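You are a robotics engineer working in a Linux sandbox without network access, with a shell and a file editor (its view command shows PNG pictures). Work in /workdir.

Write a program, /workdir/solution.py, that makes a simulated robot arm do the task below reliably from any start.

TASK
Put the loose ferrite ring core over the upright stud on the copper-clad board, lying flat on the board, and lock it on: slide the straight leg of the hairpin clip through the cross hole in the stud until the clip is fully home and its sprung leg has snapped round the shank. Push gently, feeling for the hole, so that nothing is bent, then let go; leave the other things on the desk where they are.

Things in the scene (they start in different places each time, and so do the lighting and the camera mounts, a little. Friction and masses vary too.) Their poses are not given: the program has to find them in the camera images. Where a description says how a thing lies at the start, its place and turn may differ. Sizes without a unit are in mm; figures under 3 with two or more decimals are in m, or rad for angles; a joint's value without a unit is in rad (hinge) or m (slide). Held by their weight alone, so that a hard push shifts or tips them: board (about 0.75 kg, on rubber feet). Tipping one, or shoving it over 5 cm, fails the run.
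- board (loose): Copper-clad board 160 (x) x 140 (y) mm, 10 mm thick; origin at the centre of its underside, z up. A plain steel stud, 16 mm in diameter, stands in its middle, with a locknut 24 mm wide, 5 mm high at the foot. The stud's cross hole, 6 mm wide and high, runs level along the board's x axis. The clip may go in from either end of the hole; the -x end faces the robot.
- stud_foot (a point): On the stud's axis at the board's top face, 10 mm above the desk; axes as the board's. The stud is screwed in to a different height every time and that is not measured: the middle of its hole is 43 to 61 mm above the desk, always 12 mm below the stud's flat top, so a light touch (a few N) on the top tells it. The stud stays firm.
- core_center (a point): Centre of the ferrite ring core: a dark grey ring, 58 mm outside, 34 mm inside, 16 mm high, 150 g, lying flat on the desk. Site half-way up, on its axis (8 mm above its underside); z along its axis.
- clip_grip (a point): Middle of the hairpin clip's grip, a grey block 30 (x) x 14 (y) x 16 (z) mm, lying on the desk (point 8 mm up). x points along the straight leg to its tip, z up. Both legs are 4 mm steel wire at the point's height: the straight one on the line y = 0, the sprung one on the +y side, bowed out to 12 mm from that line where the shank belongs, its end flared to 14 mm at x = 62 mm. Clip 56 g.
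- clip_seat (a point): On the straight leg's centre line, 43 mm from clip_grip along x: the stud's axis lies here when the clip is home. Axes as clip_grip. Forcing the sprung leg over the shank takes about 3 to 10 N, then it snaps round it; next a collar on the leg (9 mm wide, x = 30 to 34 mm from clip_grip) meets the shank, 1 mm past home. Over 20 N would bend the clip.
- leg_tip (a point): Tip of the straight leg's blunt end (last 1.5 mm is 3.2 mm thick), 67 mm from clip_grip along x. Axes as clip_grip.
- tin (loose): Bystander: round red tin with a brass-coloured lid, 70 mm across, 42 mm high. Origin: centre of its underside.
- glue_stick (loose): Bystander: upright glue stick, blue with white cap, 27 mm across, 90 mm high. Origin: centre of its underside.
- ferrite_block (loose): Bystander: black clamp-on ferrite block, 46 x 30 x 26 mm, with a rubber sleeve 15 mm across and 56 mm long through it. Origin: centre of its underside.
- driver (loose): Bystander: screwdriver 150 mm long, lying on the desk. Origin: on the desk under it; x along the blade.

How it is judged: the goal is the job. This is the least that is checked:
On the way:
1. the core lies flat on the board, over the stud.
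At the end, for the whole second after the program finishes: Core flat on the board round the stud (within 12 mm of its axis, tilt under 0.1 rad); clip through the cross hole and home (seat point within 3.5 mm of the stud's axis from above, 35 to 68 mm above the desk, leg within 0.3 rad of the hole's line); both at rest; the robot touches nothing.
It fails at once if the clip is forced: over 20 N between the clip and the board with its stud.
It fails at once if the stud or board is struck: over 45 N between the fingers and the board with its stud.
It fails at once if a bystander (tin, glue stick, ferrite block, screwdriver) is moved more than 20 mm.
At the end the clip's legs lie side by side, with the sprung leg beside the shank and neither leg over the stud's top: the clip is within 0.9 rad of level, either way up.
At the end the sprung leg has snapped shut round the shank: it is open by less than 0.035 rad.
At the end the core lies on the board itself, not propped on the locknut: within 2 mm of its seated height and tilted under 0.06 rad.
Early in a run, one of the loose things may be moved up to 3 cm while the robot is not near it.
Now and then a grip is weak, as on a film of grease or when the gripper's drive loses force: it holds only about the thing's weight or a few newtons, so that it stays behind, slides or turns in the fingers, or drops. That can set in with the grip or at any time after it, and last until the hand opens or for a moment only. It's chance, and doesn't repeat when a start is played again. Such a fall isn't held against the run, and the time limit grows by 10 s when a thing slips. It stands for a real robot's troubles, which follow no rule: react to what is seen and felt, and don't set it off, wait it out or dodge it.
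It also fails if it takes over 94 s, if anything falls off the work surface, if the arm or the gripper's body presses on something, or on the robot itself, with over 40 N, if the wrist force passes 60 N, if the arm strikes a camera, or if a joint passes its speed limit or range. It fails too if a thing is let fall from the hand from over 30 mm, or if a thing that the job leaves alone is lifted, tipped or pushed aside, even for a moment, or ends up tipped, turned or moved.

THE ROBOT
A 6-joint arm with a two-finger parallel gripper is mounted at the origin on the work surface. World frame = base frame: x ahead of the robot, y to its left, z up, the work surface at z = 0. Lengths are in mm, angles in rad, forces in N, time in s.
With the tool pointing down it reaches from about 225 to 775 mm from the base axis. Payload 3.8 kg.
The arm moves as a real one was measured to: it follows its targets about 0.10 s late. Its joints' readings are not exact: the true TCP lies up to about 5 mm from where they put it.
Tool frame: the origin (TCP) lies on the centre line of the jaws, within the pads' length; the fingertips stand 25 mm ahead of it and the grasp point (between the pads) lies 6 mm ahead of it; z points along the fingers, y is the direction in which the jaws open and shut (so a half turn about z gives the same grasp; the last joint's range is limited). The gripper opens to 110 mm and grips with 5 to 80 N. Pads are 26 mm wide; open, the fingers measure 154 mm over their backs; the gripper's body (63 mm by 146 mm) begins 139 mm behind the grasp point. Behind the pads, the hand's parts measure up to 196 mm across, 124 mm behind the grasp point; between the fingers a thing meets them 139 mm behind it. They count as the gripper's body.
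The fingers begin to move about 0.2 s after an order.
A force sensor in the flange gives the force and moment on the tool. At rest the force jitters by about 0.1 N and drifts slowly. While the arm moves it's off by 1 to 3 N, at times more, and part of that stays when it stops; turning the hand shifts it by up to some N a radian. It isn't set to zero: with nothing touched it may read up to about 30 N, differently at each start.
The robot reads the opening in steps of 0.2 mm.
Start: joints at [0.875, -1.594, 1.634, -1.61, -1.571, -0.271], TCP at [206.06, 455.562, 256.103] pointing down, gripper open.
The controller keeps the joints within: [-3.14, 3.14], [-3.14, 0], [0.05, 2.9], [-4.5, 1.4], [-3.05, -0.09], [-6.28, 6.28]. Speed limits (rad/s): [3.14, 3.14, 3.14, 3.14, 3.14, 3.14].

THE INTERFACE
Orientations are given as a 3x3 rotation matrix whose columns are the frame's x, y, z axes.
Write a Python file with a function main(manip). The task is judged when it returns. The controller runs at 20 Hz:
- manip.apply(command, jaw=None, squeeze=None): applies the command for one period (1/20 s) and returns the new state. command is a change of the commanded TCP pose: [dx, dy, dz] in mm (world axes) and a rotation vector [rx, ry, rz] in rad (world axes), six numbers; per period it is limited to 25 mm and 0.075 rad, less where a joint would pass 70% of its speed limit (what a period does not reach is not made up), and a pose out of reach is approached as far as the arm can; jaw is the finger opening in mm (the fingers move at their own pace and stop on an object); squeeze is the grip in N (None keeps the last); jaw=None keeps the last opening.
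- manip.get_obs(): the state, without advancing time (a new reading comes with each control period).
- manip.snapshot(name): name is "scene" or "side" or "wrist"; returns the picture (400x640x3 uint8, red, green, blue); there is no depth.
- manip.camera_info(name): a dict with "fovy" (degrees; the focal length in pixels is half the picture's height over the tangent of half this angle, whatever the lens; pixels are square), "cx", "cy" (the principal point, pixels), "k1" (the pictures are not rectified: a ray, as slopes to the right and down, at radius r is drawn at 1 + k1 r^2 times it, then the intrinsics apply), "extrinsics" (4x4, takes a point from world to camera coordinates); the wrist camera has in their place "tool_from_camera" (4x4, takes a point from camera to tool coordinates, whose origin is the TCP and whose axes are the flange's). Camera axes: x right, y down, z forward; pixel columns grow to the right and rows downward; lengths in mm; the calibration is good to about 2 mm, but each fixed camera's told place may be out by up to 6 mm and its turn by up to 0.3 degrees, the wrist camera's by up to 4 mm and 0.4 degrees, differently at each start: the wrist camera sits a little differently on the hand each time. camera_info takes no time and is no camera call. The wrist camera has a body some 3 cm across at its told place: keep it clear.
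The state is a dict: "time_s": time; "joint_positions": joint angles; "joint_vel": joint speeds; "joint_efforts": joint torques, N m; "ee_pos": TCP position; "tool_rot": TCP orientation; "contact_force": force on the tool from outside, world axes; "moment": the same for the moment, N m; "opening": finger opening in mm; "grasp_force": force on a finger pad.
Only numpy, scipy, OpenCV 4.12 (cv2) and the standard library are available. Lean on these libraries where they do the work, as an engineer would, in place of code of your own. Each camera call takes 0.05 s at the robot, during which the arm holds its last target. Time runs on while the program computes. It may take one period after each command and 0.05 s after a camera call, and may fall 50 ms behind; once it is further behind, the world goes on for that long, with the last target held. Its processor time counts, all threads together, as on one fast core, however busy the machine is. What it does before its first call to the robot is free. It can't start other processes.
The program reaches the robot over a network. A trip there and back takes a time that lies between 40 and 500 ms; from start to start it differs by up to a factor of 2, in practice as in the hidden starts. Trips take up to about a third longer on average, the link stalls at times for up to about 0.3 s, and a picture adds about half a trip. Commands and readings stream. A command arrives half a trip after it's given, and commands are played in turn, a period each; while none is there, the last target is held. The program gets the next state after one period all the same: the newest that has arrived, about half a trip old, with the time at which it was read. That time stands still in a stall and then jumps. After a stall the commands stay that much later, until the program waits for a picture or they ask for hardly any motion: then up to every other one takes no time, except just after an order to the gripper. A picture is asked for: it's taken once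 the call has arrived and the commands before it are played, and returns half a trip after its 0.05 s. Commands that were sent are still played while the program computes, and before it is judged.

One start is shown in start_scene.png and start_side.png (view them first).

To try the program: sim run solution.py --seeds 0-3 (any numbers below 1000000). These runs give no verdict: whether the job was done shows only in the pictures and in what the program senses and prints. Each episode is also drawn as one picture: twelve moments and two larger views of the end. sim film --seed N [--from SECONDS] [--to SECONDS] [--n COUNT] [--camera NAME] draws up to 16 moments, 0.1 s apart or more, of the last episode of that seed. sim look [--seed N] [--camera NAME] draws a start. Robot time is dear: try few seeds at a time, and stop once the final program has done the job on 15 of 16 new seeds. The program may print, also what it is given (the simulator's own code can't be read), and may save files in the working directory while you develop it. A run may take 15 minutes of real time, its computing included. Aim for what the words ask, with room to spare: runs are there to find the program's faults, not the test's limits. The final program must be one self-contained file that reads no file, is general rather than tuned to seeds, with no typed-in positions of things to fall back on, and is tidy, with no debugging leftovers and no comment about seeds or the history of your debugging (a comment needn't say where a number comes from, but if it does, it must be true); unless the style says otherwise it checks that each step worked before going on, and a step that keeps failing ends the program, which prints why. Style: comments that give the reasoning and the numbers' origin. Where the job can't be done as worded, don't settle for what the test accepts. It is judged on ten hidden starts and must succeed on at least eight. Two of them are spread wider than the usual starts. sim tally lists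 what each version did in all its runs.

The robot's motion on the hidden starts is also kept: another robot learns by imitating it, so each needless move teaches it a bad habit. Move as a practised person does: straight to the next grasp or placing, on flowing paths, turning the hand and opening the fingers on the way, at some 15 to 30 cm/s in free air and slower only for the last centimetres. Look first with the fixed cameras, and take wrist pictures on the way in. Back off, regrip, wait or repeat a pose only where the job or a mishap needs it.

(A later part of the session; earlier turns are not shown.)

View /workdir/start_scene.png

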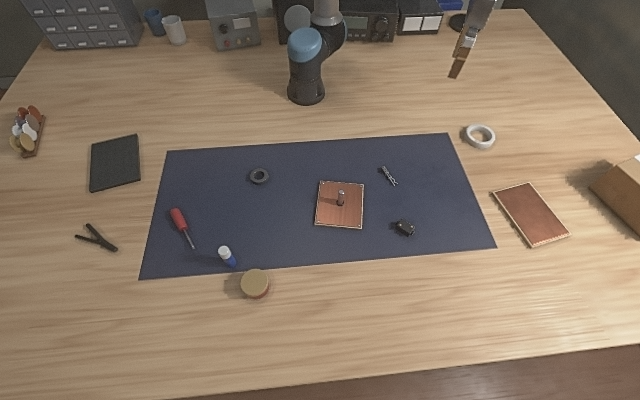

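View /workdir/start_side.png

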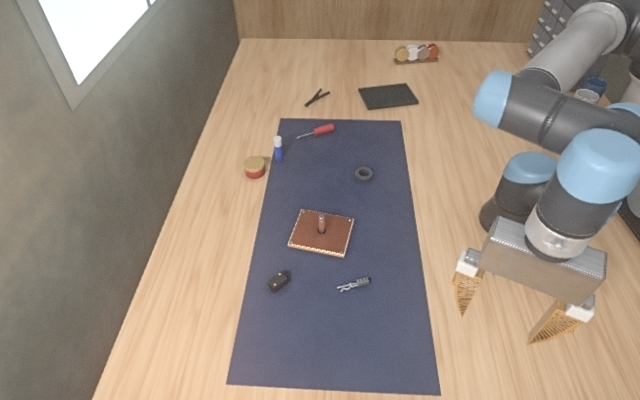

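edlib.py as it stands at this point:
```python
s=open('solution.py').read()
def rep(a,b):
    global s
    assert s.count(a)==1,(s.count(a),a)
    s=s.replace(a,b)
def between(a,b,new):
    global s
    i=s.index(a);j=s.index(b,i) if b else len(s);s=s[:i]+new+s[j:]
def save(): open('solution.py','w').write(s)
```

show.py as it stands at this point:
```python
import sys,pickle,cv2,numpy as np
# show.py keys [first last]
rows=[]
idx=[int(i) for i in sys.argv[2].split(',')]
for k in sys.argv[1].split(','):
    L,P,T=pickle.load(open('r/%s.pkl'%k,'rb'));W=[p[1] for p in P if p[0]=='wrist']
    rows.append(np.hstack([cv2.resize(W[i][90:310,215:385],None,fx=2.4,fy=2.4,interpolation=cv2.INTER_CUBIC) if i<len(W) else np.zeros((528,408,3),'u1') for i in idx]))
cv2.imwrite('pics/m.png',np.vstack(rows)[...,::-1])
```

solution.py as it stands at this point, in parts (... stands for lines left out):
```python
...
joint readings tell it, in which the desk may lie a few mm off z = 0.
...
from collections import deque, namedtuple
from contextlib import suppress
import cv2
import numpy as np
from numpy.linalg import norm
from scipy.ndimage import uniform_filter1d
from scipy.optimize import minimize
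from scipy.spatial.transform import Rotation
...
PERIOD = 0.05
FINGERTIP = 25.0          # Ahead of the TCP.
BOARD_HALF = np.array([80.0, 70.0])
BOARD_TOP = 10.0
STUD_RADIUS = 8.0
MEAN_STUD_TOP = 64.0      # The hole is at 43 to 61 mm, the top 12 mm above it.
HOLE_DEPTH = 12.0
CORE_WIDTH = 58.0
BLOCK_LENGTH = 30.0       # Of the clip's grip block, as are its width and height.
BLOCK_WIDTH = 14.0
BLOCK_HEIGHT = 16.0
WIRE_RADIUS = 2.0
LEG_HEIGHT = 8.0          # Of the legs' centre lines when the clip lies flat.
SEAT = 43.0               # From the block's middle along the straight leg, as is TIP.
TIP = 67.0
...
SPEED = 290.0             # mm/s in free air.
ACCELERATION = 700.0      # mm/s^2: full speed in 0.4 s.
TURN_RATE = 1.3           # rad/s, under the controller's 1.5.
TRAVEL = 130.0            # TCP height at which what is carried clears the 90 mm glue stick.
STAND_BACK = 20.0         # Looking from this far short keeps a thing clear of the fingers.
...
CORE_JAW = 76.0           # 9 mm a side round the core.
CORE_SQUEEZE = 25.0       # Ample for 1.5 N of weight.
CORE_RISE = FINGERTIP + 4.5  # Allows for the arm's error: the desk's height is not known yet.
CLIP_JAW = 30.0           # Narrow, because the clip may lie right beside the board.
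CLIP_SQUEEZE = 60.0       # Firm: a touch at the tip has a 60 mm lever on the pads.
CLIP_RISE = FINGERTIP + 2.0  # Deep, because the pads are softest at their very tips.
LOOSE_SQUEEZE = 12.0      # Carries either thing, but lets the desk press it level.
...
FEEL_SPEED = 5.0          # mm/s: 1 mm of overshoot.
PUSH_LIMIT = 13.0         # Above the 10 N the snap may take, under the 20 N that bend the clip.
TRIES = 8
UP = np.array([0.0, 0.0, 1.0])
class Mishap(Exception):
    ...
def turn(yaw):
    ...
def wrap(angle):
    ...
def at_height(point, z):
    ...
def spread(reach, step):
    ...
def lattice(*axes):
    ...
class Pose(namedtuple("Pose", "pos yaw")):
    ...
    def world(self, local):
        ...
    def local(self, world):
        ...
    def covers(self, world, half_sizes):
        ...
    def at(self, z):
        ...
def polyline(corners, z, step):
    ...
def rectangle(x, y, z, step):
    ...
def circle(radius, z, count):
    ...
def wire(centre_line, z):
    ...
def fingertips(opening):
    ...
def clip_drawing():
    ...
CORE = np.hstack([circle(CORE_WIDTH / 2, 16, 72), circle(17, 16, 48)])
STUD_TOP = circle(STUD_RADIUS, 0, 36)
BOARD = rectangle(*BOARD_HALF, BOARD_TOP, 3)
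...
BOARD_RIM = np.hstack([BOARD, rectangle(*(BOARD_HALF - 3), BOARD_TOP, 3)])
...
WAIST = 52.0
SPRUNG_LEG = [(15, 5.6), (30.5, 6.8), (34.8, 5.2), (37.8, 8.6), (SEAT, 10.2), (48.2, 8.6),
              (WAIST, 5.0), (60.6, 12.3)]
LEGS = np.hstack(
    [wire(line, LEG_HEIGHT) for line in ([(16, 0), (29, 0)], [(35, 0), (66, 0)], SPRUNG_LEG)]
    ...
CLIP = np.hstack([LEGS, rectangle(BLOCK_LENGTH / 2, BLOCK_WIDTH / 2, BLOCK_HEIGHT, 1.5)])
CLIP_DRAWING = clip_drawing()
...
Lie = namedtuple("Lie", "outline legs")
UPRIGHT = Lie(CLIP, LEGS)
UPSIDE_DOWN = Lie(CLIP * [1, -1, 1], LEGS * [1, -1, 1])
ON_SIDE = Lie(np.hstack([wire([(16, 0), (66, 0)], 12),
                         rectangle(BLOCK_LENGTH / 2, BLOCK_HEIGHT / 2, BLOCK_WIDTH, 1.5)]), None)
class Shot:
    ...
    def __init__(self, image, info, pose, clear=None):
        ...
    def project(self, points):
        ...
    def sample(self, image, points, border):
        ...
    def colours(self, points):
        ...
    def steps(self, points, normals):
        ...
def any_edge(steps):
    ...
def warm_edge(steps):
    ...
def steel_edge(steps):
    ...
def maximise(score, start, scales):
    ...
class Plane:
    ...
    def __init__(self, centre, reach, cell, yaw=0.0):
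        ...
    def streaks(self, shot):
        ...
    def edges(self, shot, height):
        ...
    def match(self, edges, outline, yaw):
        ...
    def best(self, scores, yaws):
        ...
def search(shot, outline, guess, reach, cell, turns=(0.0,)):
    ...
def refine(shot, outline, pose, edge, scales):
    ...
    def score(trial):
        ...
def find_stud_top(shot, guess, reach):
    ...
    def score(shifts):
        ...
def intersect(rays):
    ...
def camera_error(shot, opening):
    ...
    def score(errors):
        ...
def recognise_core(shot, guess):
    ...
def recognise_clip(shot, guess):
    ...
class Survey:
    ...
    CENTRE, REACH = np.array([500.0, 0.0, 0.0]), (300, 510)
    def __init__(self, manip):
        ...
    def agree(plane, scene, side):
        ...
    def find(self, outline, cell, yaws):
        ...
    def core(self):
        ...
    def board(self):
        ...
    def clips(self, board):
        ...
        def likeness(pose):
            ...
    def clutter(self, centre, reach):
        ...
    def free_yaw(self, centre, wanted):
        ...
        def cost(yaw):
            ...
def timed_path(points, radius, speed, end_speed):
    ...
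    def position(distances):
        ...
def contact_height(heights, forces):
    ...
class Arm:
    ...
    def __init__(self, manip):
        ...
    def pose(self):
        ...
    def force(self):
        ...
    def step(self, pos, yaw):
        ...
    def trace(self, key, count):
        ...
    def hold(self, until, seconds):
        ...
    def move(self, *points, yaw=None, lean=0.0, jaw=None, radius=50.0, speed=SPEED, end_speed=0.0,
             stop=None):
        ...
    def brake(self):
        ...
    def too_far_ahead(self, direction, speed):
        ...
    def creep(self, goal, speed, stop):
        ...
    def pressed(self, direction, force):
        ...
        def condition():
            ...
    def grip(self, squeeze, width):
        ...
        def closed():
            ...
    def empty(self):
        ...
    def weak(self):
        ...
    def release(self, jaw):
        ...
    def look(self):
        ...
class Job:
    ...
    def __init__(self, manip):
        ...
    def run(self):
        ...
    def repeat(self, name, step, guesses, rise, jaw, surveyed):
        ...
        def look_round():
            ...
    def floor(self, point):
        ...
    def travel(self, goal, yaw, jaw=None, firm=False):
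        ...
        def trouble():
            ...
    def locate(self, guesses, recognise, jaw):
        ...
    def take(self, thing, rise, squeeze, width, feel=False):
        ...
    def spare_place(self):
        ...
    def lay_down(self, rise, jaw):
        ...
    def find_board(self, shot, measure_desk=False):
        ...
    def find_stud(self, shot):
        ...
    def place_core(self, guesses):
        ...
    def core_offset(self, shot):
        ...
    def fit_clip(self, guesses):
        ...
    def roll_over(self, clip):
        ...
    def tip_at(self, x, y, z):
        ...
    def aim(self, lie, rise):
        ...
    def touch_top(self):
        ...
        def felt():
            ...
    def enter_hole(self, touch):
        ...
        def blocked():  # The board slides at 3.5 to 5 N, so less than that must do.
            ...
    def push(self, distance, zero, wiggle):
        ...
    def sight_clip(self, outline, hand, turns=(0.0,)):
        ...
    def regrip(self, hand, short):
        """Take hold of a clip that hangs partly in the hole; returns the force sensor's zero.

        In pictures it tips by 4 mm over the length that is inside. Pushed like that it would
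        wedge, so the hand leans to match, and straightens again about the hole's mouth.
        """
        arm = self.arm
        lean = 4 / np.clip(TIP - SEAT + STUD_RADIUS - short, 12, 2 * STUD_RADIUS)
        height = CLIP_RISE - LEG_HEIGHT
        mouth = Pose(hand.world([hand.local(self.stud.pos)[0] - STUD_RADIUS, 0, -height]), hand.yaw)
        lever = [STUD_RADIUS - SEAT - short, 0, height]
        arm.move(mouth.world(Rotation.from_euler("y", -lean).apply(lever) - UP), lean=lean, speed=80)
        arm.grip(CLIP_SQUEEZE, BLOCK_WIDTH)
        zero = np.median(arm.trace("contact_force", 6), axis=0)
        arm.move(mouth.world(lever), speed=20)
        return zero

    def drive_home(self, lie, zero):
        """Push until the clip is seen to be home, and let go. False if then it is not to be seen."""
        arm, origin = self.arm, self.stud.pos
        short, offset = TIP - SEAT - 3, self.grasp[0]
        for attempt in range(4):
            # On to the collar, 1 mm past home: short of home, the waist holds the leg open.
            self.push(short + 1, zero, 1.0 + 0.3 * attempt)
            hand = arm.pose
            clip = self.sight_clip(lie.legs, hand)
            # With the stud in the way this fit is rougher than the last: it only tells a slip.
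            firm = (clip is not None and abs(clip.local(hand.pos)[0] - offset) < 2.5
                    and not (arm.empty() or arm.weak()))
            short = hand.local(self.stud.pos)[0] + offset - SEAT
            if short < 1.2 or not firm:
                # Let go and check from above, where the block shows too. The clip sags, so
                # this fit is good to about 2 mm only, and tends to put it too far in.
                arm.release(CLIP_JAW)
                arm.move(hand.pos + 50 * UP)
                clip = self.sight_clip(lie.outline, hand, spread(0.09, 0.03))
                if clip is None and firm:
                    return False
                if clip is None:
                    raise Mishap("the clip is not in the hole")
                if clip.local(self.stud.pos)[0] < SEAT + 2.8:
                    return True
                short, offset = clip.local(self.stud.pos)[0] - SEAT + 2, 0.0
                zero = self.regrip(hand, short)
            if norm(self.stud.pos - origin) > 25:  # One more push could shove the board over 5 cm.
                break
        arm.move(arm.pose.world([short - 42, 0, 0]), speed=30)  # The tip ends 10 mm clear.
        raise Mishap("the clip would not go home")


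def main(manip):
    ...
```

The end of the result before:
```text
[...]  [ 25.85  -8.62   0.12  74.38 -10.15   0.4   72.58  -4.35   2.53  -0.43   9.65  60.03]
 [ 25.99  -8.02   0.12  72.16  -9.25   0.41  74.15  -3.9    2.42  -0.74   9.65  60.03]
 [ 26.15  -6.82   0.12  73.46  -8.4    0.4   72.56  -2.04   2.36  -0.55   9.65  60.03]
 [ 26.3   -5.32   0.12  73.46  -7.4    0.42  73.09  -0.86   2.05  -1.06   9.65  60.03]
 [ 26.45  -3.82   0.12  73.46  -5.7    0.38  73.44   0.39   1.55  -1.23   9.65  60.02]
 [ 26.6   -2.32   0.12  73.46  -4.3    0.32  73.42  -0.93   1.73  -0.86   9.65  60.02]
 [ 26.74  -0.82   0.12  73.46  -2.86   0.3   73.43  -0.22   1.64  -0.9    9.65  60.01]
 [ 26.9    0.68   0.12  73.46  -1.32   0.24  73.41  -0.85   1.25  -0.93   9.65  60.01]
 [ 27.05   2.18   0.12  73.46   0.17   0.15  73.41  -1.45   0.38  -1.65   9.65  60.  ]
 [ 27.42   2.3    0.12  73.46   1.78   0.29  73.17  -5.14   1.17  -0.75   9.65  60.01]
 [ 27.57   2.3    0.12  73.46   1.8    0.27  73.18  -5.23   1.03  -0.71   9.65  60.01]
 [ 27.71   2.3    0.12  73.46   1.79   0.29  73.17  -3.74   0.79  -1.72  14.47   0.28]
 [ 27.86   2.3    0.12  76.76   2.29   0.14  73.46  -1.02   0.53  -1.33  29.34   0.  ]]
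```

```bash
cd /workdir && cat > ed.py <<'E'
from edlib import *
rep('''hangs partly in the hole; returns the force sensor's zero.''','''hangs partly in the hole, short of home by so much.''')
rep('''        zero = np.median(arm.trace("contact_force", 6), axis=0)
        arm.move(mouth.world(lever), speed=20)
        return zero
''','''        arm.move(mouth.world(lever), speed=20)
''')
rep("zero = self.regrip(hand, short)","self.regrip(hand, short)")
save()
E
python3 ed.py; awk 'length>100{print FNR": "length}' solution.py; sed -n '/^class Job/,$p' solution.py
```

```text
740: 101
937: 101
1035: 102
1050: 101
1055: 101
class Job:
    """What is known of the scene, and the steps. A step that fails raises a Mishap."""

    def __init__(self, manip):
        self.manip = manip
        self.arm = Arm(manip)
        self.survey = Survey(manip)
        self.board = self.survey.board()  # Its z becomes the desk's height once measured.
        self.stud = None                  # The stud's top, with the board's yaw.
        self.picked_at = None             # Where the thing in the hand was taken from.
        self.grasp = None                 # The TCP's place in the frame of the held clip.

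    def run(self):
        core, clips = self.survey.core(), self.survey.clips(self.board)
        core = Pose(core.pos, self.survey.free_yaw(core.pos, self.board.yaw))
        if self.repeat("placing the core", self.place_core, [core], CORE_RISE, CORE_JAW,
                       lambda: [self.survey.core()]):
            self.repeat("fitting the clip", self.fit_clip, clips, CLIP_RISE, CLIP_JAW,
                        lambda: self.survey.clips(self.board))

    def repeat(self, name, step, guesses, rise, jaw, surveyed):
        """Try a step until it works, giving it the places to look for its thing."""
        def look_round():
            # Below the hand, then what the fingers hid, then the whole desk. The fingers
            # hide what fell behind them, so from any height start a little further back.
            below = Pose(self.arm.state["ee_pos"], self.arm.yaw)
            for back in (25 if below.pos[2] > 50 else 0, 100):
                yield Pose(below.world([-back, 0, 0]), below.yaw)
            self.survey = Survey(self.manip)
            yield from surveyed()

        for attempt in range(TRIES):
            try:
                if attempt:
                    guesses = look_round() if self.arm.empty() else [self.lay_down(rise, jaw)]
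                step(guesses)
                return True
            except Mishap as why:
                print(f"Mishap in {name}: {why}.")
        print(f"Stopping: {name} kept failing.")
        return False

    # ---- Shared by both things.

    def floor(self, point):
        return self.board.pos[2] + BOARD_TOP * self.board.covers(point, BOARD_HALF)

    def travel(self, goal, yaw, jaw=None, firm=False):
        """Up, over and down in one sweep, watching what is held and, if asked, how firmly."""
        arm = self.arm
        way = [at_height(point, TRAVEL) for point in (arm.pos, goal) if point[2] < TRAVEL - 1]

        def trouble():
            return arm.held_width is not None and (arm.empty() or (firm and arm.weak()))

        if not arm.move(*way, goal, yaw=wrap(yaw), jaw=jaw, stop=trouble):
            arm.brake()
            raise Mishap("it slipped out of the fingers" if arm.empty() else "the grip has weakened")

    def locate(self, guesses, recognise, jaw):
        """Look at each guess in turn; returns what the recogniser made of the thing."""
        arm = self.arm
        arm.jaw, arm.held_width = max(jaw, arm.jaw), None  # Open at once; narrow once clear.
        for guess in guesses:
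            # What was let go just now is still between the fingers, and is seen from there.
            between = (arm.pos[2] < 50 and arm.pose.covers(guess.pos, 3)
                       and arm.state["opening"] > jaw - 20)
            for _ in range(3):
                guess = guess.at(self.floor(guess.pos))
                if not between:
                    self.travel(guess.at(TRAVEL).world([-STAND_BACK, 0, 0]), guess.yaw, jaw)
                found = recognise(arm.look(), guess)
                if found:
                    pose, (off, turned) = found[0], (7, 0.2) if between else (50, 0.7)
                    if (guess.covers(pose.pos, off) and abs(wrap(pose.yaw - guess.yaw)) < turned
                            and self.floor(pose.pos) == guess.pos[2]):
                        return found
                    guess = pose  # Seen too far aslant, or at the wrong height, to grasp by.
                elif not between:
                    break
                between = False
        raise Mishap("it is not to be seen")

    def take(self, thing, rise, squeeze, width, feel=False):
        """Grasp a thing; returns the TCP's true rise over it."""
        arm, goal = self.arm, thing.pos + rise * UP
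        way, yaw = goal + 60 * UP, arm.yaw + wrap(thing.yaw - arm.yaw)
        if arm.pos[2] < goal[2] + 17:
            arm.move(goal, yaw=yaw, speed=40)
        elif feel or self.board.covers(goal, BOARD_HALF + arm.jaw / 2 + 2):
            # A finger may come down on something, such as the board's edge or the core.
            arm.move(way, goal + 17 * UP, yaw=yaw, radius=25, end_speed=15)
            if not arm.creep(goal, 15, arm.pressed(UP, 5)):
                arm.move(at_height(goal, arm.state["ee_pos"][2] + 2))
        else:
            arm.move(way, goal, yaw=yaw, radius=35)
        self.picked_at = Pose(thing.pos, yaw)
        arm.grip(squeeze, width)
        return arm.pos[2] - thing.pos[2]

    def spare_place(self):
        """The barest bit of desk between robot and board, and its bearing from the board's."""
        places = []
        for aside in (-0.4, 0.4, -0.7, 0.7):
            bearing = np.arctan2(self.board.pos[1], self.board.pos[0]) + aside
            place = Pose(turn(bearing) @ [340, 0, self.board.pos[2]], bearing)
            clutter = self.survey.clutter(place.world([25, 0, 0]), 70)[1].mean()
            places.append((clutter + 0.02 * abs(aside), place, aside))
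        return min(places, key=lambda item: item[0])[1:]

    def lay_down(self, rise, jaw):
        """Put down what is badly held: back where it was if the hand has hardly left there."""
        arm, place = self.arm, self.picked_at
        if not place.covers(arm.pos, 30) or self.board.covers(place.pos, BOARD_HALF + TIP):
            place = self.spare_place()[0]
            # Drawing back on the way down lets the desk swing a hanging end level.
            self.travel(place.world([45, 0, 105]), place.yaw)
        arm.squeeze = LOOSE_SQUEEZE
        arm.move(place.world([0, 0, rise + 2]), yaw=place.yaw, speed=120)
        arm.release(jaw)
        return place

    def find_board(self, shot, measure_desk=False):
        """Allows for the board having been shifted 30 mm. Its size tells the desk's height."""
        board, agreement = search(shot, BOARD, self.board, 48, 3.0, spread(0.25, 0.05))
        if agreement < 0.3:  # The fingers hide up to a third of its outline.
            raise Mishap("the board is not where it was")
        self.board = refine(shot, BOARD_RIM, board, warm_edge, (1, 1, 2 * measure_desk, 0.01))

    def find_stud(self, shot):
        """Follow a nudged board. If the clip drowns the top's edge, the board's middle will do."""
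        self.find_board(shot)
        self.stud = self.board.at(self.stud.pos[2])
        with suppress(Mishap):
            self.stud = find_stud_top(shot, self.stud, (1.6, 1.6))

    # ---- The core.

    def place_core(self, guesses):
        arm = self.arm
        core, _ = self.locate(guesses, recognise_core, CORE_JAW)
        yaw = self.survey.free_yaw(core.pos, arm.yaw) if arm.pos[2] > 50 else arm.yaw
        self.take(Pose(core.pos, yaw), CORE_RISE, CORE_SQUEEZE, CORE_WIDTH)
        # Setting down on the board is the pick-up again, 10 mm higher if it was off the desk.
        over_desk = arm.pos[2] - (self.floor(core.pos) - self.board.pos[2])

        # From 50 mm short of the stud, one shot shows the board, the stud and the held core.
        self.travel(self.board.at(TRAVEL).world([-50, 0, 0]), self.board.yaw)
        above = arm.look()
        self.find_board(above, measure_desk=True)
        held = Pose(arm.pos - (over_desk - self.board.pos[2]) * UP, 0.0)
        held, agreement = search(above, CORE, held, 14, 1.0)
        if arm.empty() or agreement < 0.3:  # The fingers hide much of its near half.
            raise Mishap("the core no longer lies level in the fingers")
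        # Sideways the pads centre it; along them it lies as it was grasped.
        ahead = arm.pose.local(refine(above, CORE, held, any_edge, (0.5, 0.5, 0, 0)).pos)[0]
        # The stud's top is nearer the core than the board is, so a tilt of the camera
        # matters less; seen from almost straight above, so does its unknown height.
        guess = self.board.at(self.board.pos[2] + MEAN_STUD_TOP)
        top = find_stud_top(above, guess, (6, 5))
        seat = Pose(top.pos, arm.yaw).at(over_desk + BOARD_TOP).world([-ahead, 0, 0])

        # The last 12 mm are felt: the core may have slid down in the fingers, or have
        # dropped ahead of them. Either way the shot afterwards tells how it lies.
        landed = arm.pressed(UP, 4)
        if (arm.move(at_height(seat, TRAVEL - 8), seat + 12 * UP, radius=25, speed=200,
                     end_speed=20)
                and arm.creep(seat + 2 * UP, 20, lambda: landed() or arm.empty())):
            arm.creep(seat - 4 * UP, FEEL_SPEED, lambda: landed() or arm.empty())
        felt_board = not arm.empty() and arm.state["ee_pos"][2] < seat[2] + 2
        arm.release(CORE_JAW)
        beside = arm.look()
        # A 34 mm bore under 5 mm off the 24 mm locknut's axis cannot rest on it. If it was
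        # not felt to reach the board, leave room for the picture's error too.
        if self.core_offset(beside) > (5.0 if felt_board else 3.5):
            raise Mishap("the core is not seated round the stud")

        # The two lines of sight to the stud's top cross at its height, to about 2 mm.
        rays = [(above.pos, top.pos), (beside.pos, find_stud_top(beside, top, (8, 5)).pos)]
        self.stud = self.board.at(intersect(rays)[2])

    def core_offset(self, shot):
        """How far the core lies from the stud's axis; infinite if it is not there."""
        self.find_board(shot)
        core, agreement = search(shot, CORE, Pose(self.board.pos + BOARD_TOP * UP, 0.0), 12, 1.0)
        core = refine(shot, CORE, core, any_edge, (0.5, 0.5, 0, 0))
        return norm((core.pos - self.board.pos)[:2]) if agreement > 0.35 else np.inf

    # ---- The clip.

    def fit_clip(self, guesses):
        clip, lie = self.locate(guesses, recognise_clip, CLIP_JAW)
        if lie is ON_SIDE:
            clip, lie = self.locate([self.roll_over(clip)], recognise_clip, CLIP_JAW)
        if lie is ON_SIDE:
            raise Mishap("the clip still lies on its side")
        rise = self.take(clip, CLIP_RISE, CLIP_SQUEEZE, BLOCK_WIDTH)
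        if self.floor(clip.world([TIP - 5, 0, 0])) > self.floor(clip.pos):
            raise Mishap("the clip lay tilted, with its legs on the board")
        self.aim(lie, rise)
        zero = self.enter_hole(self.touch_top())
        if self.drive_home(lie, zero):
            print("Done: the core is seated and the clip is home.")
        else:
            print("The clip was pushed home, but cannot be made out now that it is let go.")

    def roll_over(self, clip):
        """Lay a clip that fell on its side level again, on bare desk; returns about where.

        Held by the block's end faces, it rolls as the hand leans, and no finger gets under
        it. It tips at atan(16 / 14) = 0.85 rad; at 1.1 the gripper's body still clears the desk.
        """
        arm, (place, aside) = self.arm, self.spare_place()
        self.take(clip, CLIP_RISE, CORE_SQUEEZE, BLOCK_HEIGHT)
        self.travel(place.world([0, 0, CLIP_RISE + 1]), place.yaw)
        jaw = BLOCK_LENGTH + 10  # Any wider, a finger would meet the collar.
        arm.release(jaw)
        arm.move(arm.pos + 25 * UP)
        # The 26 mm pads pass 1.7 mm beside the wires and hold a 4 mm strip of each face.
        # The hand stands on the board's side of the clip, and leans over it the other way.
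        side = np.sign(aside)
        hand = Pose(place.world([0, -16.7 * side, 0]), place.yaw - side * np.pi / 2)
        self.take(hand, CLIP_RISE, CORE_SQUEEZE, BLOCK_LENGTH, feel=True)
        # Leaning, the block's lowest edge hangs up to 37 mm below the TCP, and in the end 34.
        arm.move(hand.world([0, 0, 43]))
        arm.move(hand.world([0, 0, 38]), lean=1.1)
        arm.creep(hand.world([0, 0, 31]), FEEL_SPEED, arm.pressed(UP, 2))
        arm.release(jaw)
        arm.move(arm.pos + 60 * UP)
        return Pose(place.world([0, -24 * side, 0]), place.yaw)

    def tip_at(self, x, y, z):
        """The TCP's place that puts the held leg's tip at x, y, z from the stud top's middle."""
        return self.stud.world(self.grasp + [x - TIP, y, z - LEG_HEIGHT])

    def aim(self, lie, rise):
        """Bring the leg to just short of the stud's top and measure both in one shot."""
        arm = self.arm
        for _ in range(2):  # A second look only if the board was moved meanwhile.
            planned = self.stud
            goal = planned.world([-15 - TIP, 0, 10 + rise - LEG_HEIGHT])
            if norm(goal - arm.pos) > 50:
                self.travel(goal, planned.yaw, firm=True)
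            else:
                arm.move(goal, yaw=planned.yaw)
            shot = arm.look()
            self.find_board(shot)
            self.stud = self.board.at(planned.pos[2])
            if norm(self.stud.pos - planned.pos) < 5:
                break
        self.stud = find_stud_top(shot, self.stud, (3, 3))
        held, agreement = search(shot, lie.legs, Pose(arm.pos - rise * UP, arm.yaw), (10, 3), 0.9)
        # The pads square the clip to the hand. Only the legs' ends are fitted finely: they
        # are what must meet the hole, and the fingers' shadow does not reach them.
        held = refine(shot, lie.legs[:, lie.legs[0, :, 0] > WAIST], held, any_edge, (0.4, 0.4, 0, 0))
        self.grasp = held.local(arm.pos)
        # More than 5 mm forward, the pads would pinch the sprung leg.
        if arm.empty() or agreement < 0.4 or abs(self.grasp[0]) > 5:
            raise Mishap("the clip has slid or turned in the fingers")

    def touch_top(self):
        """Lower the leg on to the stud; returns the z, as tip_at takes it, at which they met.

        With the tip 2 mm short of the axis, the sprung leg's end passes beside the stud.
        """
        arm, tip_at = self.arm, self.tip_at
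        touched, snagged = arm.pressed(UP, 2.3), arm.pressed(-turn(arm.yaw)[:, 0], 3)
        if not arm.move(tip_at(-2, 0, 9), tip_at(-2, 0, 6.5), yaw=self.stud.yaw, radius=4, speed=45,
                        end_speed=2 * FEEL_SPEED, stop=snagged):
            arm.move(tip_at(-15, 0, 10))
            raise Mishap("the clip droops and met the stud's side")
        ramp = []

        def felt():
            ramp.append((arm.state["ee_pos"][2] - tip_at(0, 0, 0)[2], arm.force[2]))
            return touched() or arm.weak()

        if arm.creep(tip_at(-2, 0, 5), 2 * FEEL_SPEED, felt):
            arm.creep(tip_at(-2, 0, -6), FEEL_SPEED, felt)
        for _ in range(2):  # Two readings more, on their way already, lengthen the ramp.
            arm.step(arm.pos, arm.yaw)
            felt()
        heights, forces = np.array(ramp).T
        near = heights < heights[-1] + 7
        touch, stiffness = contact_height(heights[near], forces[near])
        if arm.weak() or stiffness < 0.45 or stiffness * (touch - heights[-1]) < 1.5:
            raise Mishap("the leg gave way on the stud's top")
        # 5 mm at the tip is a tilt of 0.08 rad; the hole takes 2 in 16, which is 0.125.
        if abs(touch - WIRE_RADIUS) > 5:
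            raise Mishap("the clip is tilted in the fingers")
        return touch

    def enter_hole(self, touch):
        """Go down the stud's side and feel for the hole; returns the force sensor's zero.

        It ends with the tip 3 mm past the axis, just before the sprung leg meets the shank.
        """
        arm, tip_at, hole = self.arm, self.tip_at, touch - WIRE_RADIUS - HOLE_DEPTH
        way = [tip_at(-3, 0, touch + 1.5), tip_at(-12, 0, touch + 1.5)]

        def blocked():  # The board slides at 3.5 to 5 N, so less than that must do.
            return (zero - arm.force) @ turn(arm.yaw)[:, 0] > 2.2 or arm.empty() or arm.weak()

        # The leg passes from 1 mm off, so steps of 1.6 mm leave no gaps.
        for y, z in ((0, 0), (0, -1.6), (0, 1.6), (1.4, 0), (-1.4, 0)):
            arm.move(*way, tip_at(-12, y, hole + z), tip_at(-10, y, hole + z), radius=3, speed=55,
                     end_speed=8)
            zero = np.median(arm.trace("contact_force", 12), axis=0)
            if (arm.creep(tip_at(-5, y, hole + z), 8, blocked)
                    and arm.creep(tip_at(3, y, hole + z), 16, blocked)):
                return zero
            arm.move(tip_at(-12, y, hole + z), speed=55)
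            if arm.empty() or arm.weak():
                raise Mishap("the grip gave way at the hole")
            self.find_stud(arm.look())  # Each miss nudges the board.
            way = []
        raise Mishap("the leg did not find the hole")

    def push(self, distance, zero, wiggle):
        """Slide the clip on, working it up and down a little for as long as it is stiff.

        The snap can take more than it takes to slide the board, much of it in friction.
        A wiggle within the hole's play turns that friction upright, where the desk takes it.
        A steady upright force means that the leg binds in the hole; the hand gives way to it.
        """
        arm = self.arm
        start, ahead = arm.pos, turn(arm.yaw)[:, 0]
        done, goal, phase, lift = 0.0, distance, 0, 0.0
        for _ in range(round(10 / PERIOD)):  # It takes about 3 s.
            if (done >= goal and not phase) or norm(zero - arm.force) > PUSH_LIMIT or arm.empty():
                return
            resistance = (zero - arm.force) @ ahead
            reached = (arm.state["ee_pos"] - start) @ ahead
            if resistance > 2 and reached < goal - 4:
                # The waist has yet to pass the axis, however far the board has given way.
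                goal = np.clip(reached + WAIST - SEAT + 1.3, goal, distance + 10)
            if phase or resistance > 2.5 and done < goal - 3:
                phase = (phase + 1) % 8  # 2.5 Hz, at which the arm follows 3/4 of the swing.
            # The mean is over one wiggle, and the first newton may be the sensor's wander.
            # At 3.5 N/mm this gain takes 0.6 s to act, no faster than the readings return.
            upright = arm.trace("contact_force", 8)[:, 2].mean() - zero[2]
            lift += 0.5 * PERIOD * (upright - np.clip(upright, -1, 1))
            speed = 4.0 if phase else 10.0
            if abs(upright) < 2 and not arm.too_far_ahead(ahead, speed):
                done = min(goal, done + speed * PERIOD)
            height = lift + wiggle * np.sin(np.pi * phase / 4)
            arm.step(start + done * ahead + height * UP, arm.yaw)

    def sight_clip(self, outline, hand, turns=(0.0,)):
        """Look for the clip in the hole, from 4 mm ahead of the hand's pose to 30 mm behind it."""
        shot = self.arm.look()
        self.find_stud(shot)
        guess = Pose(hand.world([-13, 0, 0]), hand.yaw).at(self.stud.pos[2] - HOLE_DEPTH - LEG_HEIGHT)
        clip, agreement = search(shot, outline, guess, (17, 3), 0.9, turns)
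        return clip if agreement > 0.3 else None  # Half hidden by the stud, it scores about 0.5.

    def regrip(self, hand, short):
        """Take hold of a clip that hangs partly in the hole, short of home by so much.

        In pictures it tips by 4 mm over the length that is inside. Pushed like that it would
        wedge, so the hand leans to match, and straightens again about the hole's mouth.
        """
        arm = self.arm
        lean = 4 / np.clip(TIP - SEAT + STUD_RADIUS - short, 12, 2 * STUD_RADIUS)
        height = CLIP_RISE - LEG_HEIGHT
        mouth = Pose(hand.world([hand.local(self.stud.pos)[0] - STUD_RADIUS, 0, -height]), hand.yaw)
        lever = [STUD_RADIUS - SEAT - short, 0, height]
        arm.move(mouth.world(Rotation.from_euler("y", -lean).apply(lever) - UP), lean=lean, speed=80)
        arm.grip(CLIP_SQUEEZE, BLOCK_WIDTH)
        arm.move(mouth.world(lever), speed=20)

    def drive_home(self, lie, zero):
        """Push until the clip is seen to be home, and let go. False if then it is not to be seen."""
        arm, origin = self.arm, self.stud.pos
        short, offset = TIP - SEAT - 3, self.grasp[0]
        for attempt in range(4):
            # On to the collar, 1 mm past home: short of home, the waist holds the leg open.
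            self.push(short + 1, zero, 1.0 + 0.3 * attempt)
            hand = arm.pose
            clip = self.sight_clip(lie.legs, hand)
            # With the stud in the way this fit is rougher than the last: it only tells a slip.
            firm = (clip is not None and abs(clip.local(hand.pos)[0] - offset) < 2.5
                    and not (arm.empty() or arm.weak()))
            short = hand.local(self.stud.pos)[0] + offset - SEAT
            if short < 1.2 or not firm:
                # Let go and check from above, where the block shows too. The clip sags, so
                # this fit is good to about 2 mm only, and tends to put it too far in.
                arm.release(CLIP_JAW)
                arm.move(hand.pos + 50 * UP)
                clip = self.sight_clip(lie.outline, hand, spread(0.09, 0.03))
                if clip is None and firm:
                    return False
                if clip is None:
                    raise Mishap("the clip is not in the hole")
                if clip.local(self.stud.pos)[0] < SEAT + 2.8:
                    return True
                short, offset = clip.local(self.stud.pos)[0] - SEAT + 2, 0.0
                self.regrip(hand, short)
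            if norm(self.stud.pos - origin) > 25:  # One more push could shove the board over 5 cm.
                break
        arm.move(arm.pose.world([short - 42, 0, 0]), speed=30)  # The tip ends 10 mm clear.
        raise Mishap("the clip would not go home")


def main(manip):
    Job(manip).run()
```

```bash
cd /workdir && cat > ed.py <<'E'
from edlib import *
rep('''raise Mishap("it slipped out of the fingers" if arm.empty() else "the grip has weakened")''','''raise Mishap("it slipped out of the fingers" if arm.empty() else "the grip went weak")''')
rep('''        held = refine(shot, lie.legs[:, lie.legs[0, :, 0] > WAIST], held, any_edge, (0.4, 0.4, 0, 0))
        self.grasp = held.local(arm.pos)
''','''        ends = lie.legs[:, lie.legs[0, :, 0] > WAIST]
        self.grasp = refine(shot, ends, held, any_edge, (0.4, 0.4, 0, 0)).local(arm.pos)
''')
rep('''        guess = Pose(hand.world([-13, 0, 0]), hand.yaw).at(self.stud.pos[2] - HOLE_DEPTH - LEG_HEIGHT)
''','''        underside = self.stud.pos[2] - HOLE_DEPTH - LEG_HEIGHT
        guess = Pose(hand.world([-13, 0, 0]), hand.yaw).at(underside)
''')
rep('''        arm.move(mouth.world(Rotation.from_euler("y", -lean).apply(lever) - UP), lean=lean, speed=80)
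''','''        sagged = Rotation.from_euler("y", -lean).apply(lever) - UP  # On the hole's floor.
        arm.move(mouth.world(sagged), lean=lean, speed=80)
''')
rep('''"""Push until the clip is seen to be home, and let go. False if then it is not to be seen."""''','''"""Push until the clip is seen to be home, and let go. False if it then cannot be seen."""''')
save()
E
python3 ed.py; awk 'length>100{print FNR": "length}' solution.py; python3 -c "import solution"; md5sum solution.py; sim run solution.py --seeds 100-103
```

```text
3547e98c52fe844ca758ed65e0c0142b  solution.py
seed 100: ran (24.16 s, 0.53 s of it while the program computed)
  peaks (forces smoothed over 0.04 s; joint_speed as a share of its limit): {'wrist_N': 12.41, 'joint_speed': 0.39}
  printed:
    Done: the core is seated and the clip is home.
seed 101: ran (27.5 s, 0.54 s of it while the program computed)
  peaks (forces smoothed over 0.04 s; joint_speed as a share of its limit): {'wrist_N': 9.69, 'joint_speed': 0.27}
  printed:
    Mishap in fitting the clip: the grip went weak.
    Done: the core is seated and the clip is home.
seed 102: ran (24.25 s, 0.48 s of it while the program computed)
  peaks (forces smoothed over 0.04 s; joint_speed as a share of its limit): {'wrist_N': 14.62, 'joint_speed': 0.34}
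  printed:
    Done: the core is seated and the clip is home.
seed 103: ran (23.3 s, 0.47 s of it while the program computed)
  peaks (forces smoothed over 0.04 s; joint_speed as a share of its limit): {'wrist_N': 11.14, 'joint_speed': 0.21}
  printed:
    Done: the core is seated and the clip is home.
seed 100 drawn, picture: /workdir/pics/film_81_100.png
seed 101 drawn, picture: /workdir/pics/film_81_101.png
seed 102 drawn, picture: /workdir/pics/film_81_102.png
seed 103 drawn, picture: /workdir/pics/film_81_103.png
4 run
```

```bash
cd /workdir && cat > ends.py <<'E'
import cv2,sys,glob,numpy as np
R=[]
for s in sys.argv[1:]:
    f=sorted(glob.glob('pics/film_*_%s.png'%s),key=lambda f:int(f.split('_')[1]))[-1];im=cv2.imread(f)
    a=cv2.resize(im[800:950,225:345],None,fx=3.3,fy=3.3,interpolation=cv2.INTER_CUBIC);cv2.putText(a,s,(5,25),0,.9,(0,255,255),2)
    b=cv2.resize(im[675:,600:],(a.shape[1],297));R.append(np.vstack([a,b]))
cv2.imwrite('pics/m.png',np.hstack(R))
E
python3 ends.py 100 101 102 103
```

View /workdir/pics/m.png

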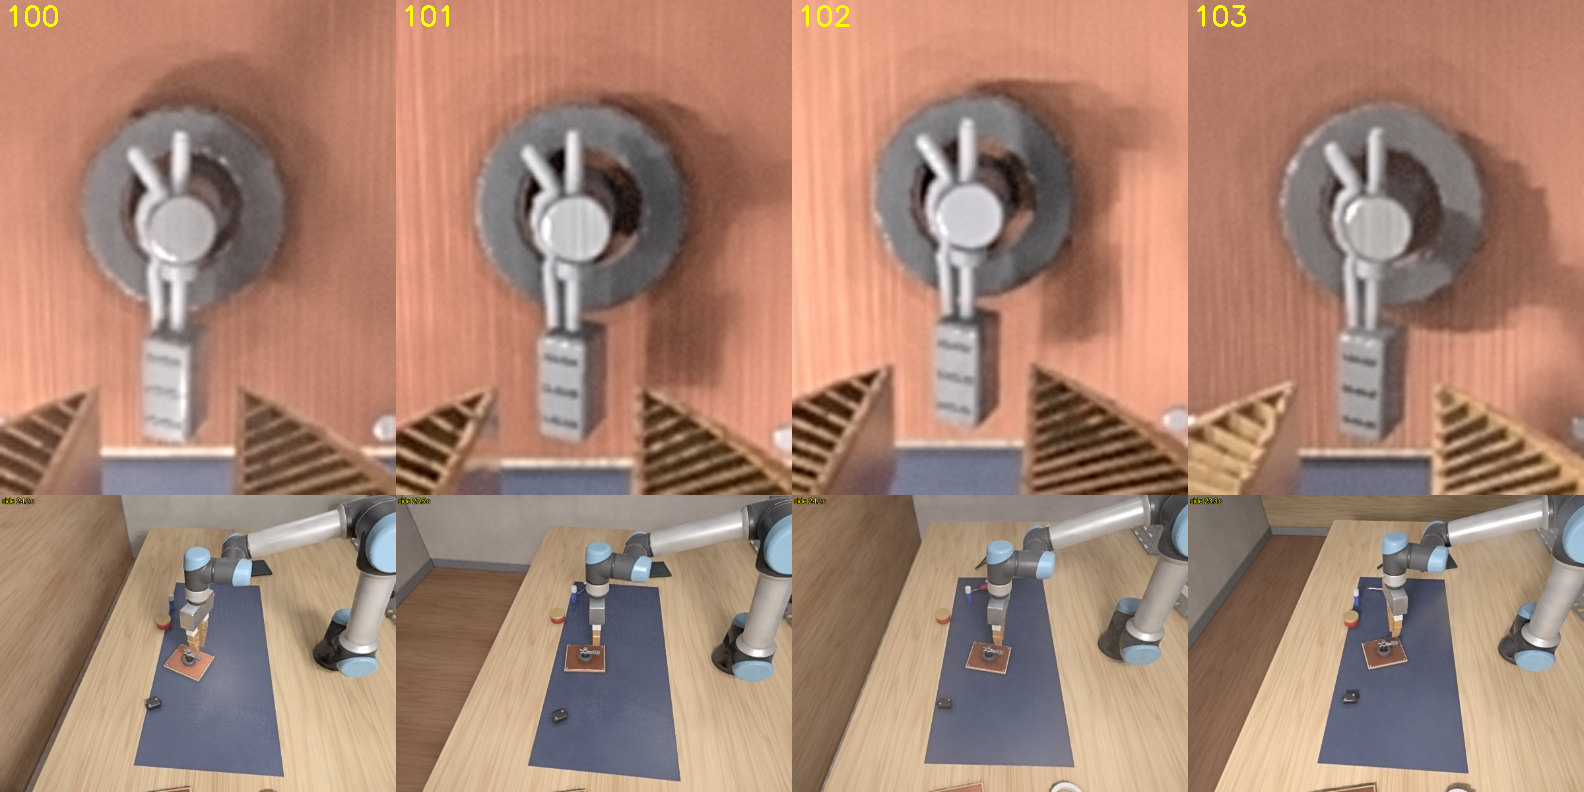

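```bash
cd /workdir && sim run solution.py --seeds 104-109 | grep -v drawn; python3 ends.py 104 105 106 107 108 109
```

View /workdir/pics/m.png

```text
seed 104: ran (23.59 s, 0.49 s of it while the program computed)
  peaks (forces smoothed over 0.04 s; joint_speed as a share of its limit): {'wrist_N': 8.67, 'joint_speed': 0.24}
  printed:
    Done: the core is seated and the clip is home.
seed 105: ran (23.72 s, 0.48 s of it while the program computed)
  peaks (forces smoothed over 0.04 s; joint_speed as a share of its limit): {'wrist_N': 8.68, 'joint_speed': 0.37}
  printed:
    Done: the core is seated and the clip is home.
seed 106: ran (25.85 s, 0.48 s of it while the program computed)
  peaks (forces smoothed over 0.04 s; joint_speed as a share of its limit): {'wrist_N': 10.06, 'joint_speed': 0.46}
  printed:
    Done: the core is seated and the clip is home.
seed 107: ran (26.17 s, 0.55 s of it while the program computed)
  peaks (forces smoothed over 0.04 s; joint_speed as a share of its limit): {'wrist_N': 9.28, 'joint_speed': 0.55}
  printed:
    Done: the core is seated and the clip is home.
seed 108: ran (23.41 s, 0.47 s of it while the program computed)
  peaks (forces smoothed over 0.04 s; joint_speed as a share of its limit): {'wrist_N': 13.78, 'joint_speed': 0.22}
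  printed:
    Done: the core is seated and the clip is home.
seed 109: ran (26.61 s, 0.47 s of it while the program computed)
  peaks (forces smoothed over 0.04 s; joint_speed as a share of its limit): {'wrist_N': 13.84, 'joint_speed': 0.52}
  printed:
    Done: the core is seated and the clip is home.
6 run
```

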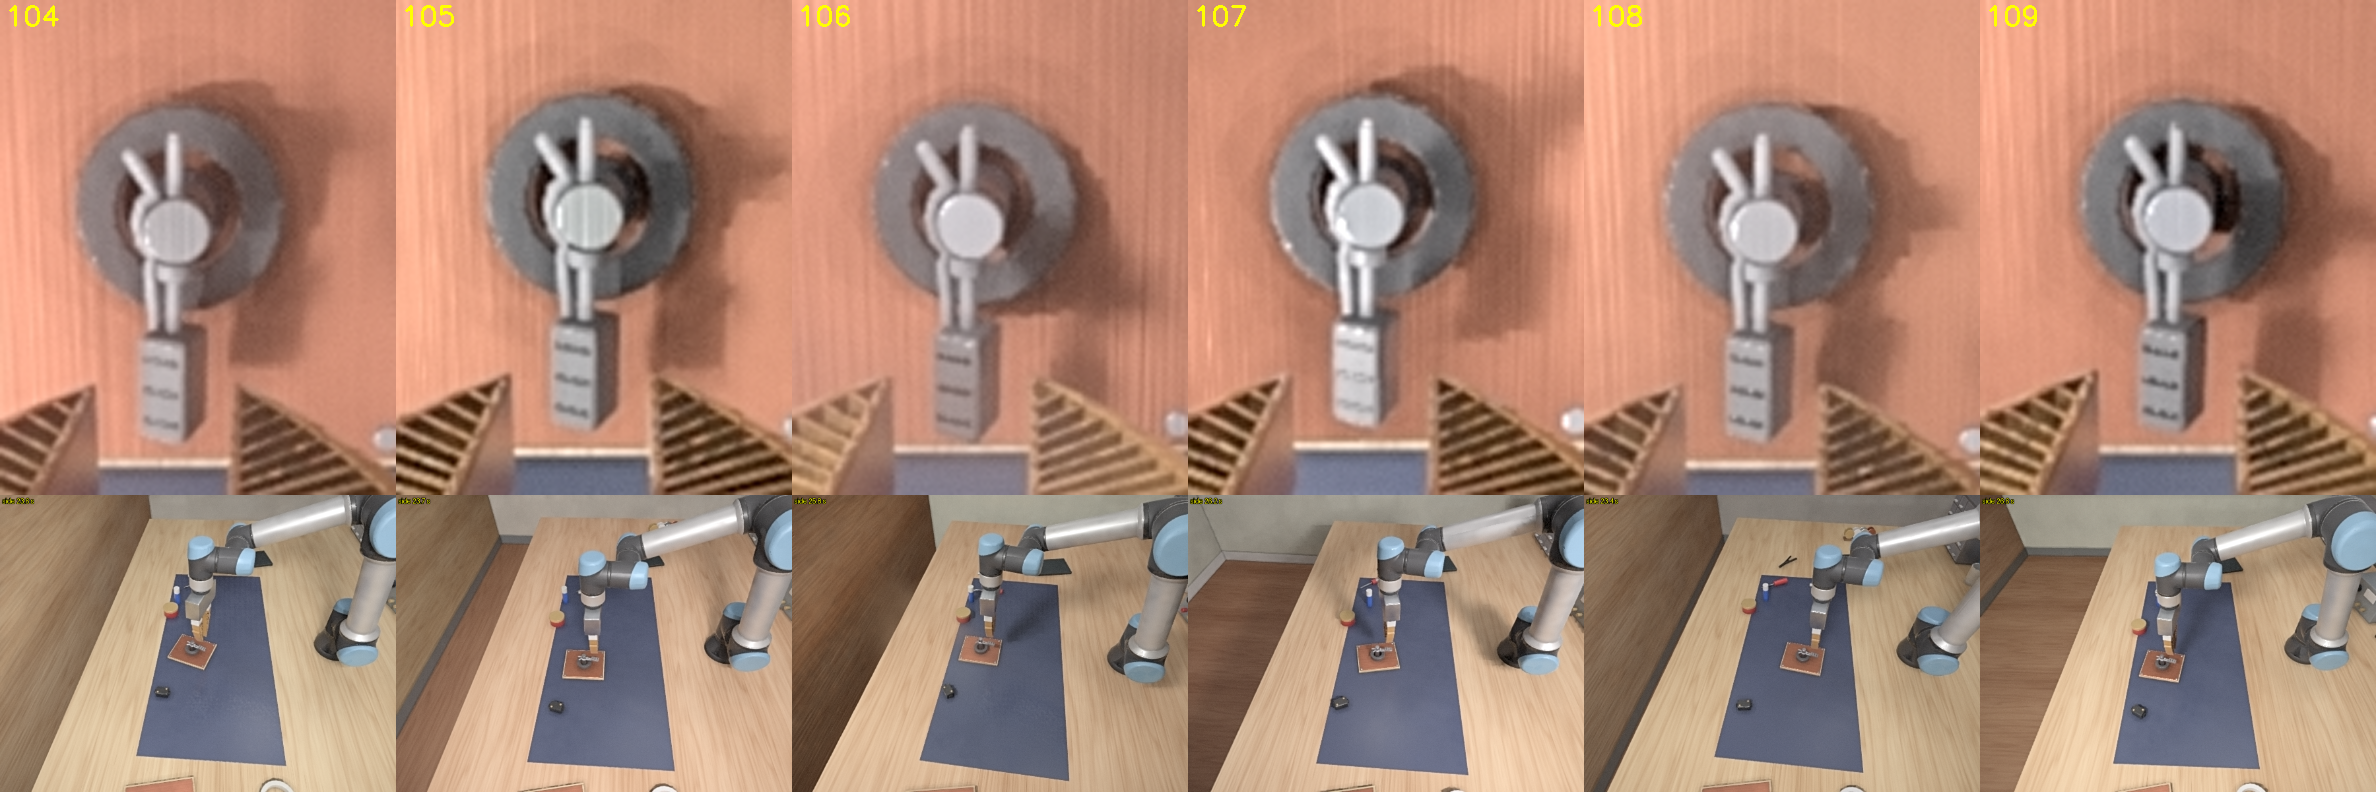

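```bash
cd /workdir && sim run solution.py --seeds 110-115 | grep -v drawn; python3 ends.py 110 111 112 113 114 115; sim tally | tail -14; md5sum solution.py
```

View /workdir/pics/m.png

```text
seed 110: ran (24.97 s, 0.5 s of it while the program computed)
  peaks (forces smoothed over 0.04 s; joint_speed as a share of its limit): {'wrist_N': 10.65, 'joint_speed': 0.39}
  printed:
    Done: the core is seated and the clip is home.
seed 111: ran (22.2 s, 0.49 s of it while the program computed)
  peaks (forces smoothed over 0.04 s; joint_speed as a share of its limit): {'wrist_N': 10.32, 'joint_speed': 0.28}
  printed:
    Done: the core is seated and the clip is home.
seed 112: ran (25.32 s, 0.65 s of it while the program computed)
  peaks (forces smoothed over 0.04 s; joint_speed as a share of its limit): {'wrist_N': 8.57, 'joint_speed': 0.31}
  printed:
    Done: the core is seated and the clip is home.
seed 113: ran (22.33 s, 0.57 s of it while the program computed)
  peaks (forces smoothed over 0.04 s; joint_speed as a share of its limit): {'wrist_N': 8.55, 'joint_speed': 0.22}
  printed:
    Done: the core is seated and the clip is home.
seed 114: ran (23.96 s, 0.47 s of it while the program computed)
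  peaks (forces smoothed over 0.04 s; joint_speed as a share of its limit): {'wrist_N': 10.31, 'joint_speed': 0.23}
  printed:
    Done: the core is seated and the clip is home.
seed 115: ran (25.07 s, 0.53 s of it while the program computed)
  peaks (forces smoothed over 0.04 s; joint_speed as a share of its limit): {'wrist_N': 9.84, 'joint_speed': 0.5}
  printed:
    Done: the core is seated and the clip is home.
6 run
versions 1-14: 55 runs
version 15, ex2.py: 1 runs, on seeds 9; peak wrist force 4 N, highest fall 1 mm, largest shift of a thing to be left alone 0 mm
version 16, ex2.py: 1 runs, on seeds 10; peak wrist force 2 N, highest fall 0 mm, largest shift of a thing to be left alone 0 mm
version 17, ex2.py: 1 runs, on seeds 11; peak wrist force 11 N, highest fall 2 mm, largest shift of a thing to be left alone 0 mm
version 18, dev.py: 3 runs, on seeds 0,2,8; peak wrist force 20 N, highest fall 66 mm, largest shift of a thing to be left alone 0 mm
version 19, dev.py: 4 runs, on seeds 12-15; peak wrist force 16 N, highest fall 4 mm, largest shift of a thing to be left alone 0 mm
version 20, dev.py: 4 runs, on seeds 16-19; peak wrist force 18 N, highest fall 3 mm, largest shift of a thing to be left alone 0 mm
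version 21, dev.py: 1 runs, on seeds 20; peak wrist force 13 N, highest fall 3 mm, largest shift of a thing to be left alone 0 mm
version 22, dev.py: 1 runs, on seeds 20; peak wrist force 13 N, highest fall 3 mm, largest shift of a thing to be left alone 0 mm
version 23, dev.py: 2 runs, on seeds 20-21; peak wrist force 22 N, highest fall 3 mm, largest shift of a thing to be left alone 0 mm
version 24, dev.py: 2 runs, on seeds 20-21; peak wrist force 21 N, highest fall 4 mm, largest shift of a thing to be left alone 0 mm
version 25, dev.py: 2 runs, on seeds 20,22; peak wrist force 13 N, highest fall 4 mm, largest shift of a thing to be left alone 0 mm
version 26, solution.py as it stands: 16 runs, on seeds 100-115; peak wrist force 15 N, highest fall 4 mm, largest shift of a thing to be left alone 0 mm
3547e98c52fe844ca758ed65e0c0142b  solution.py
```

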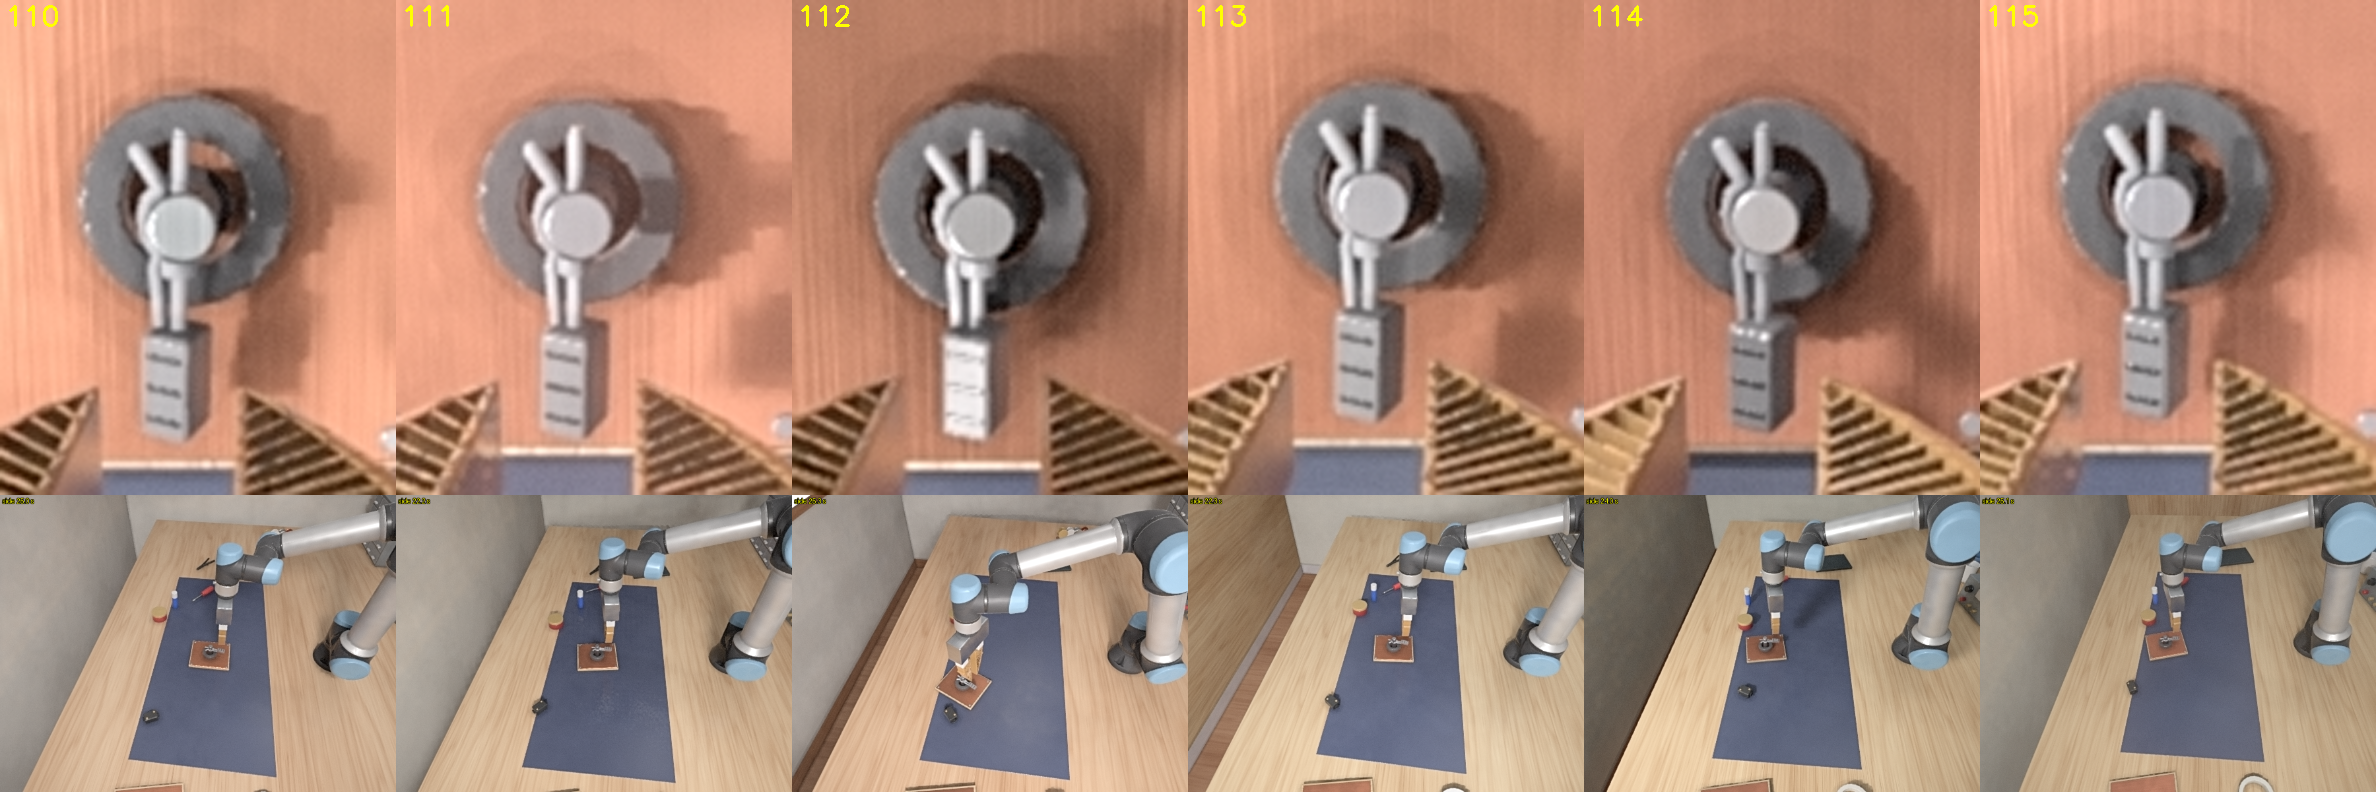

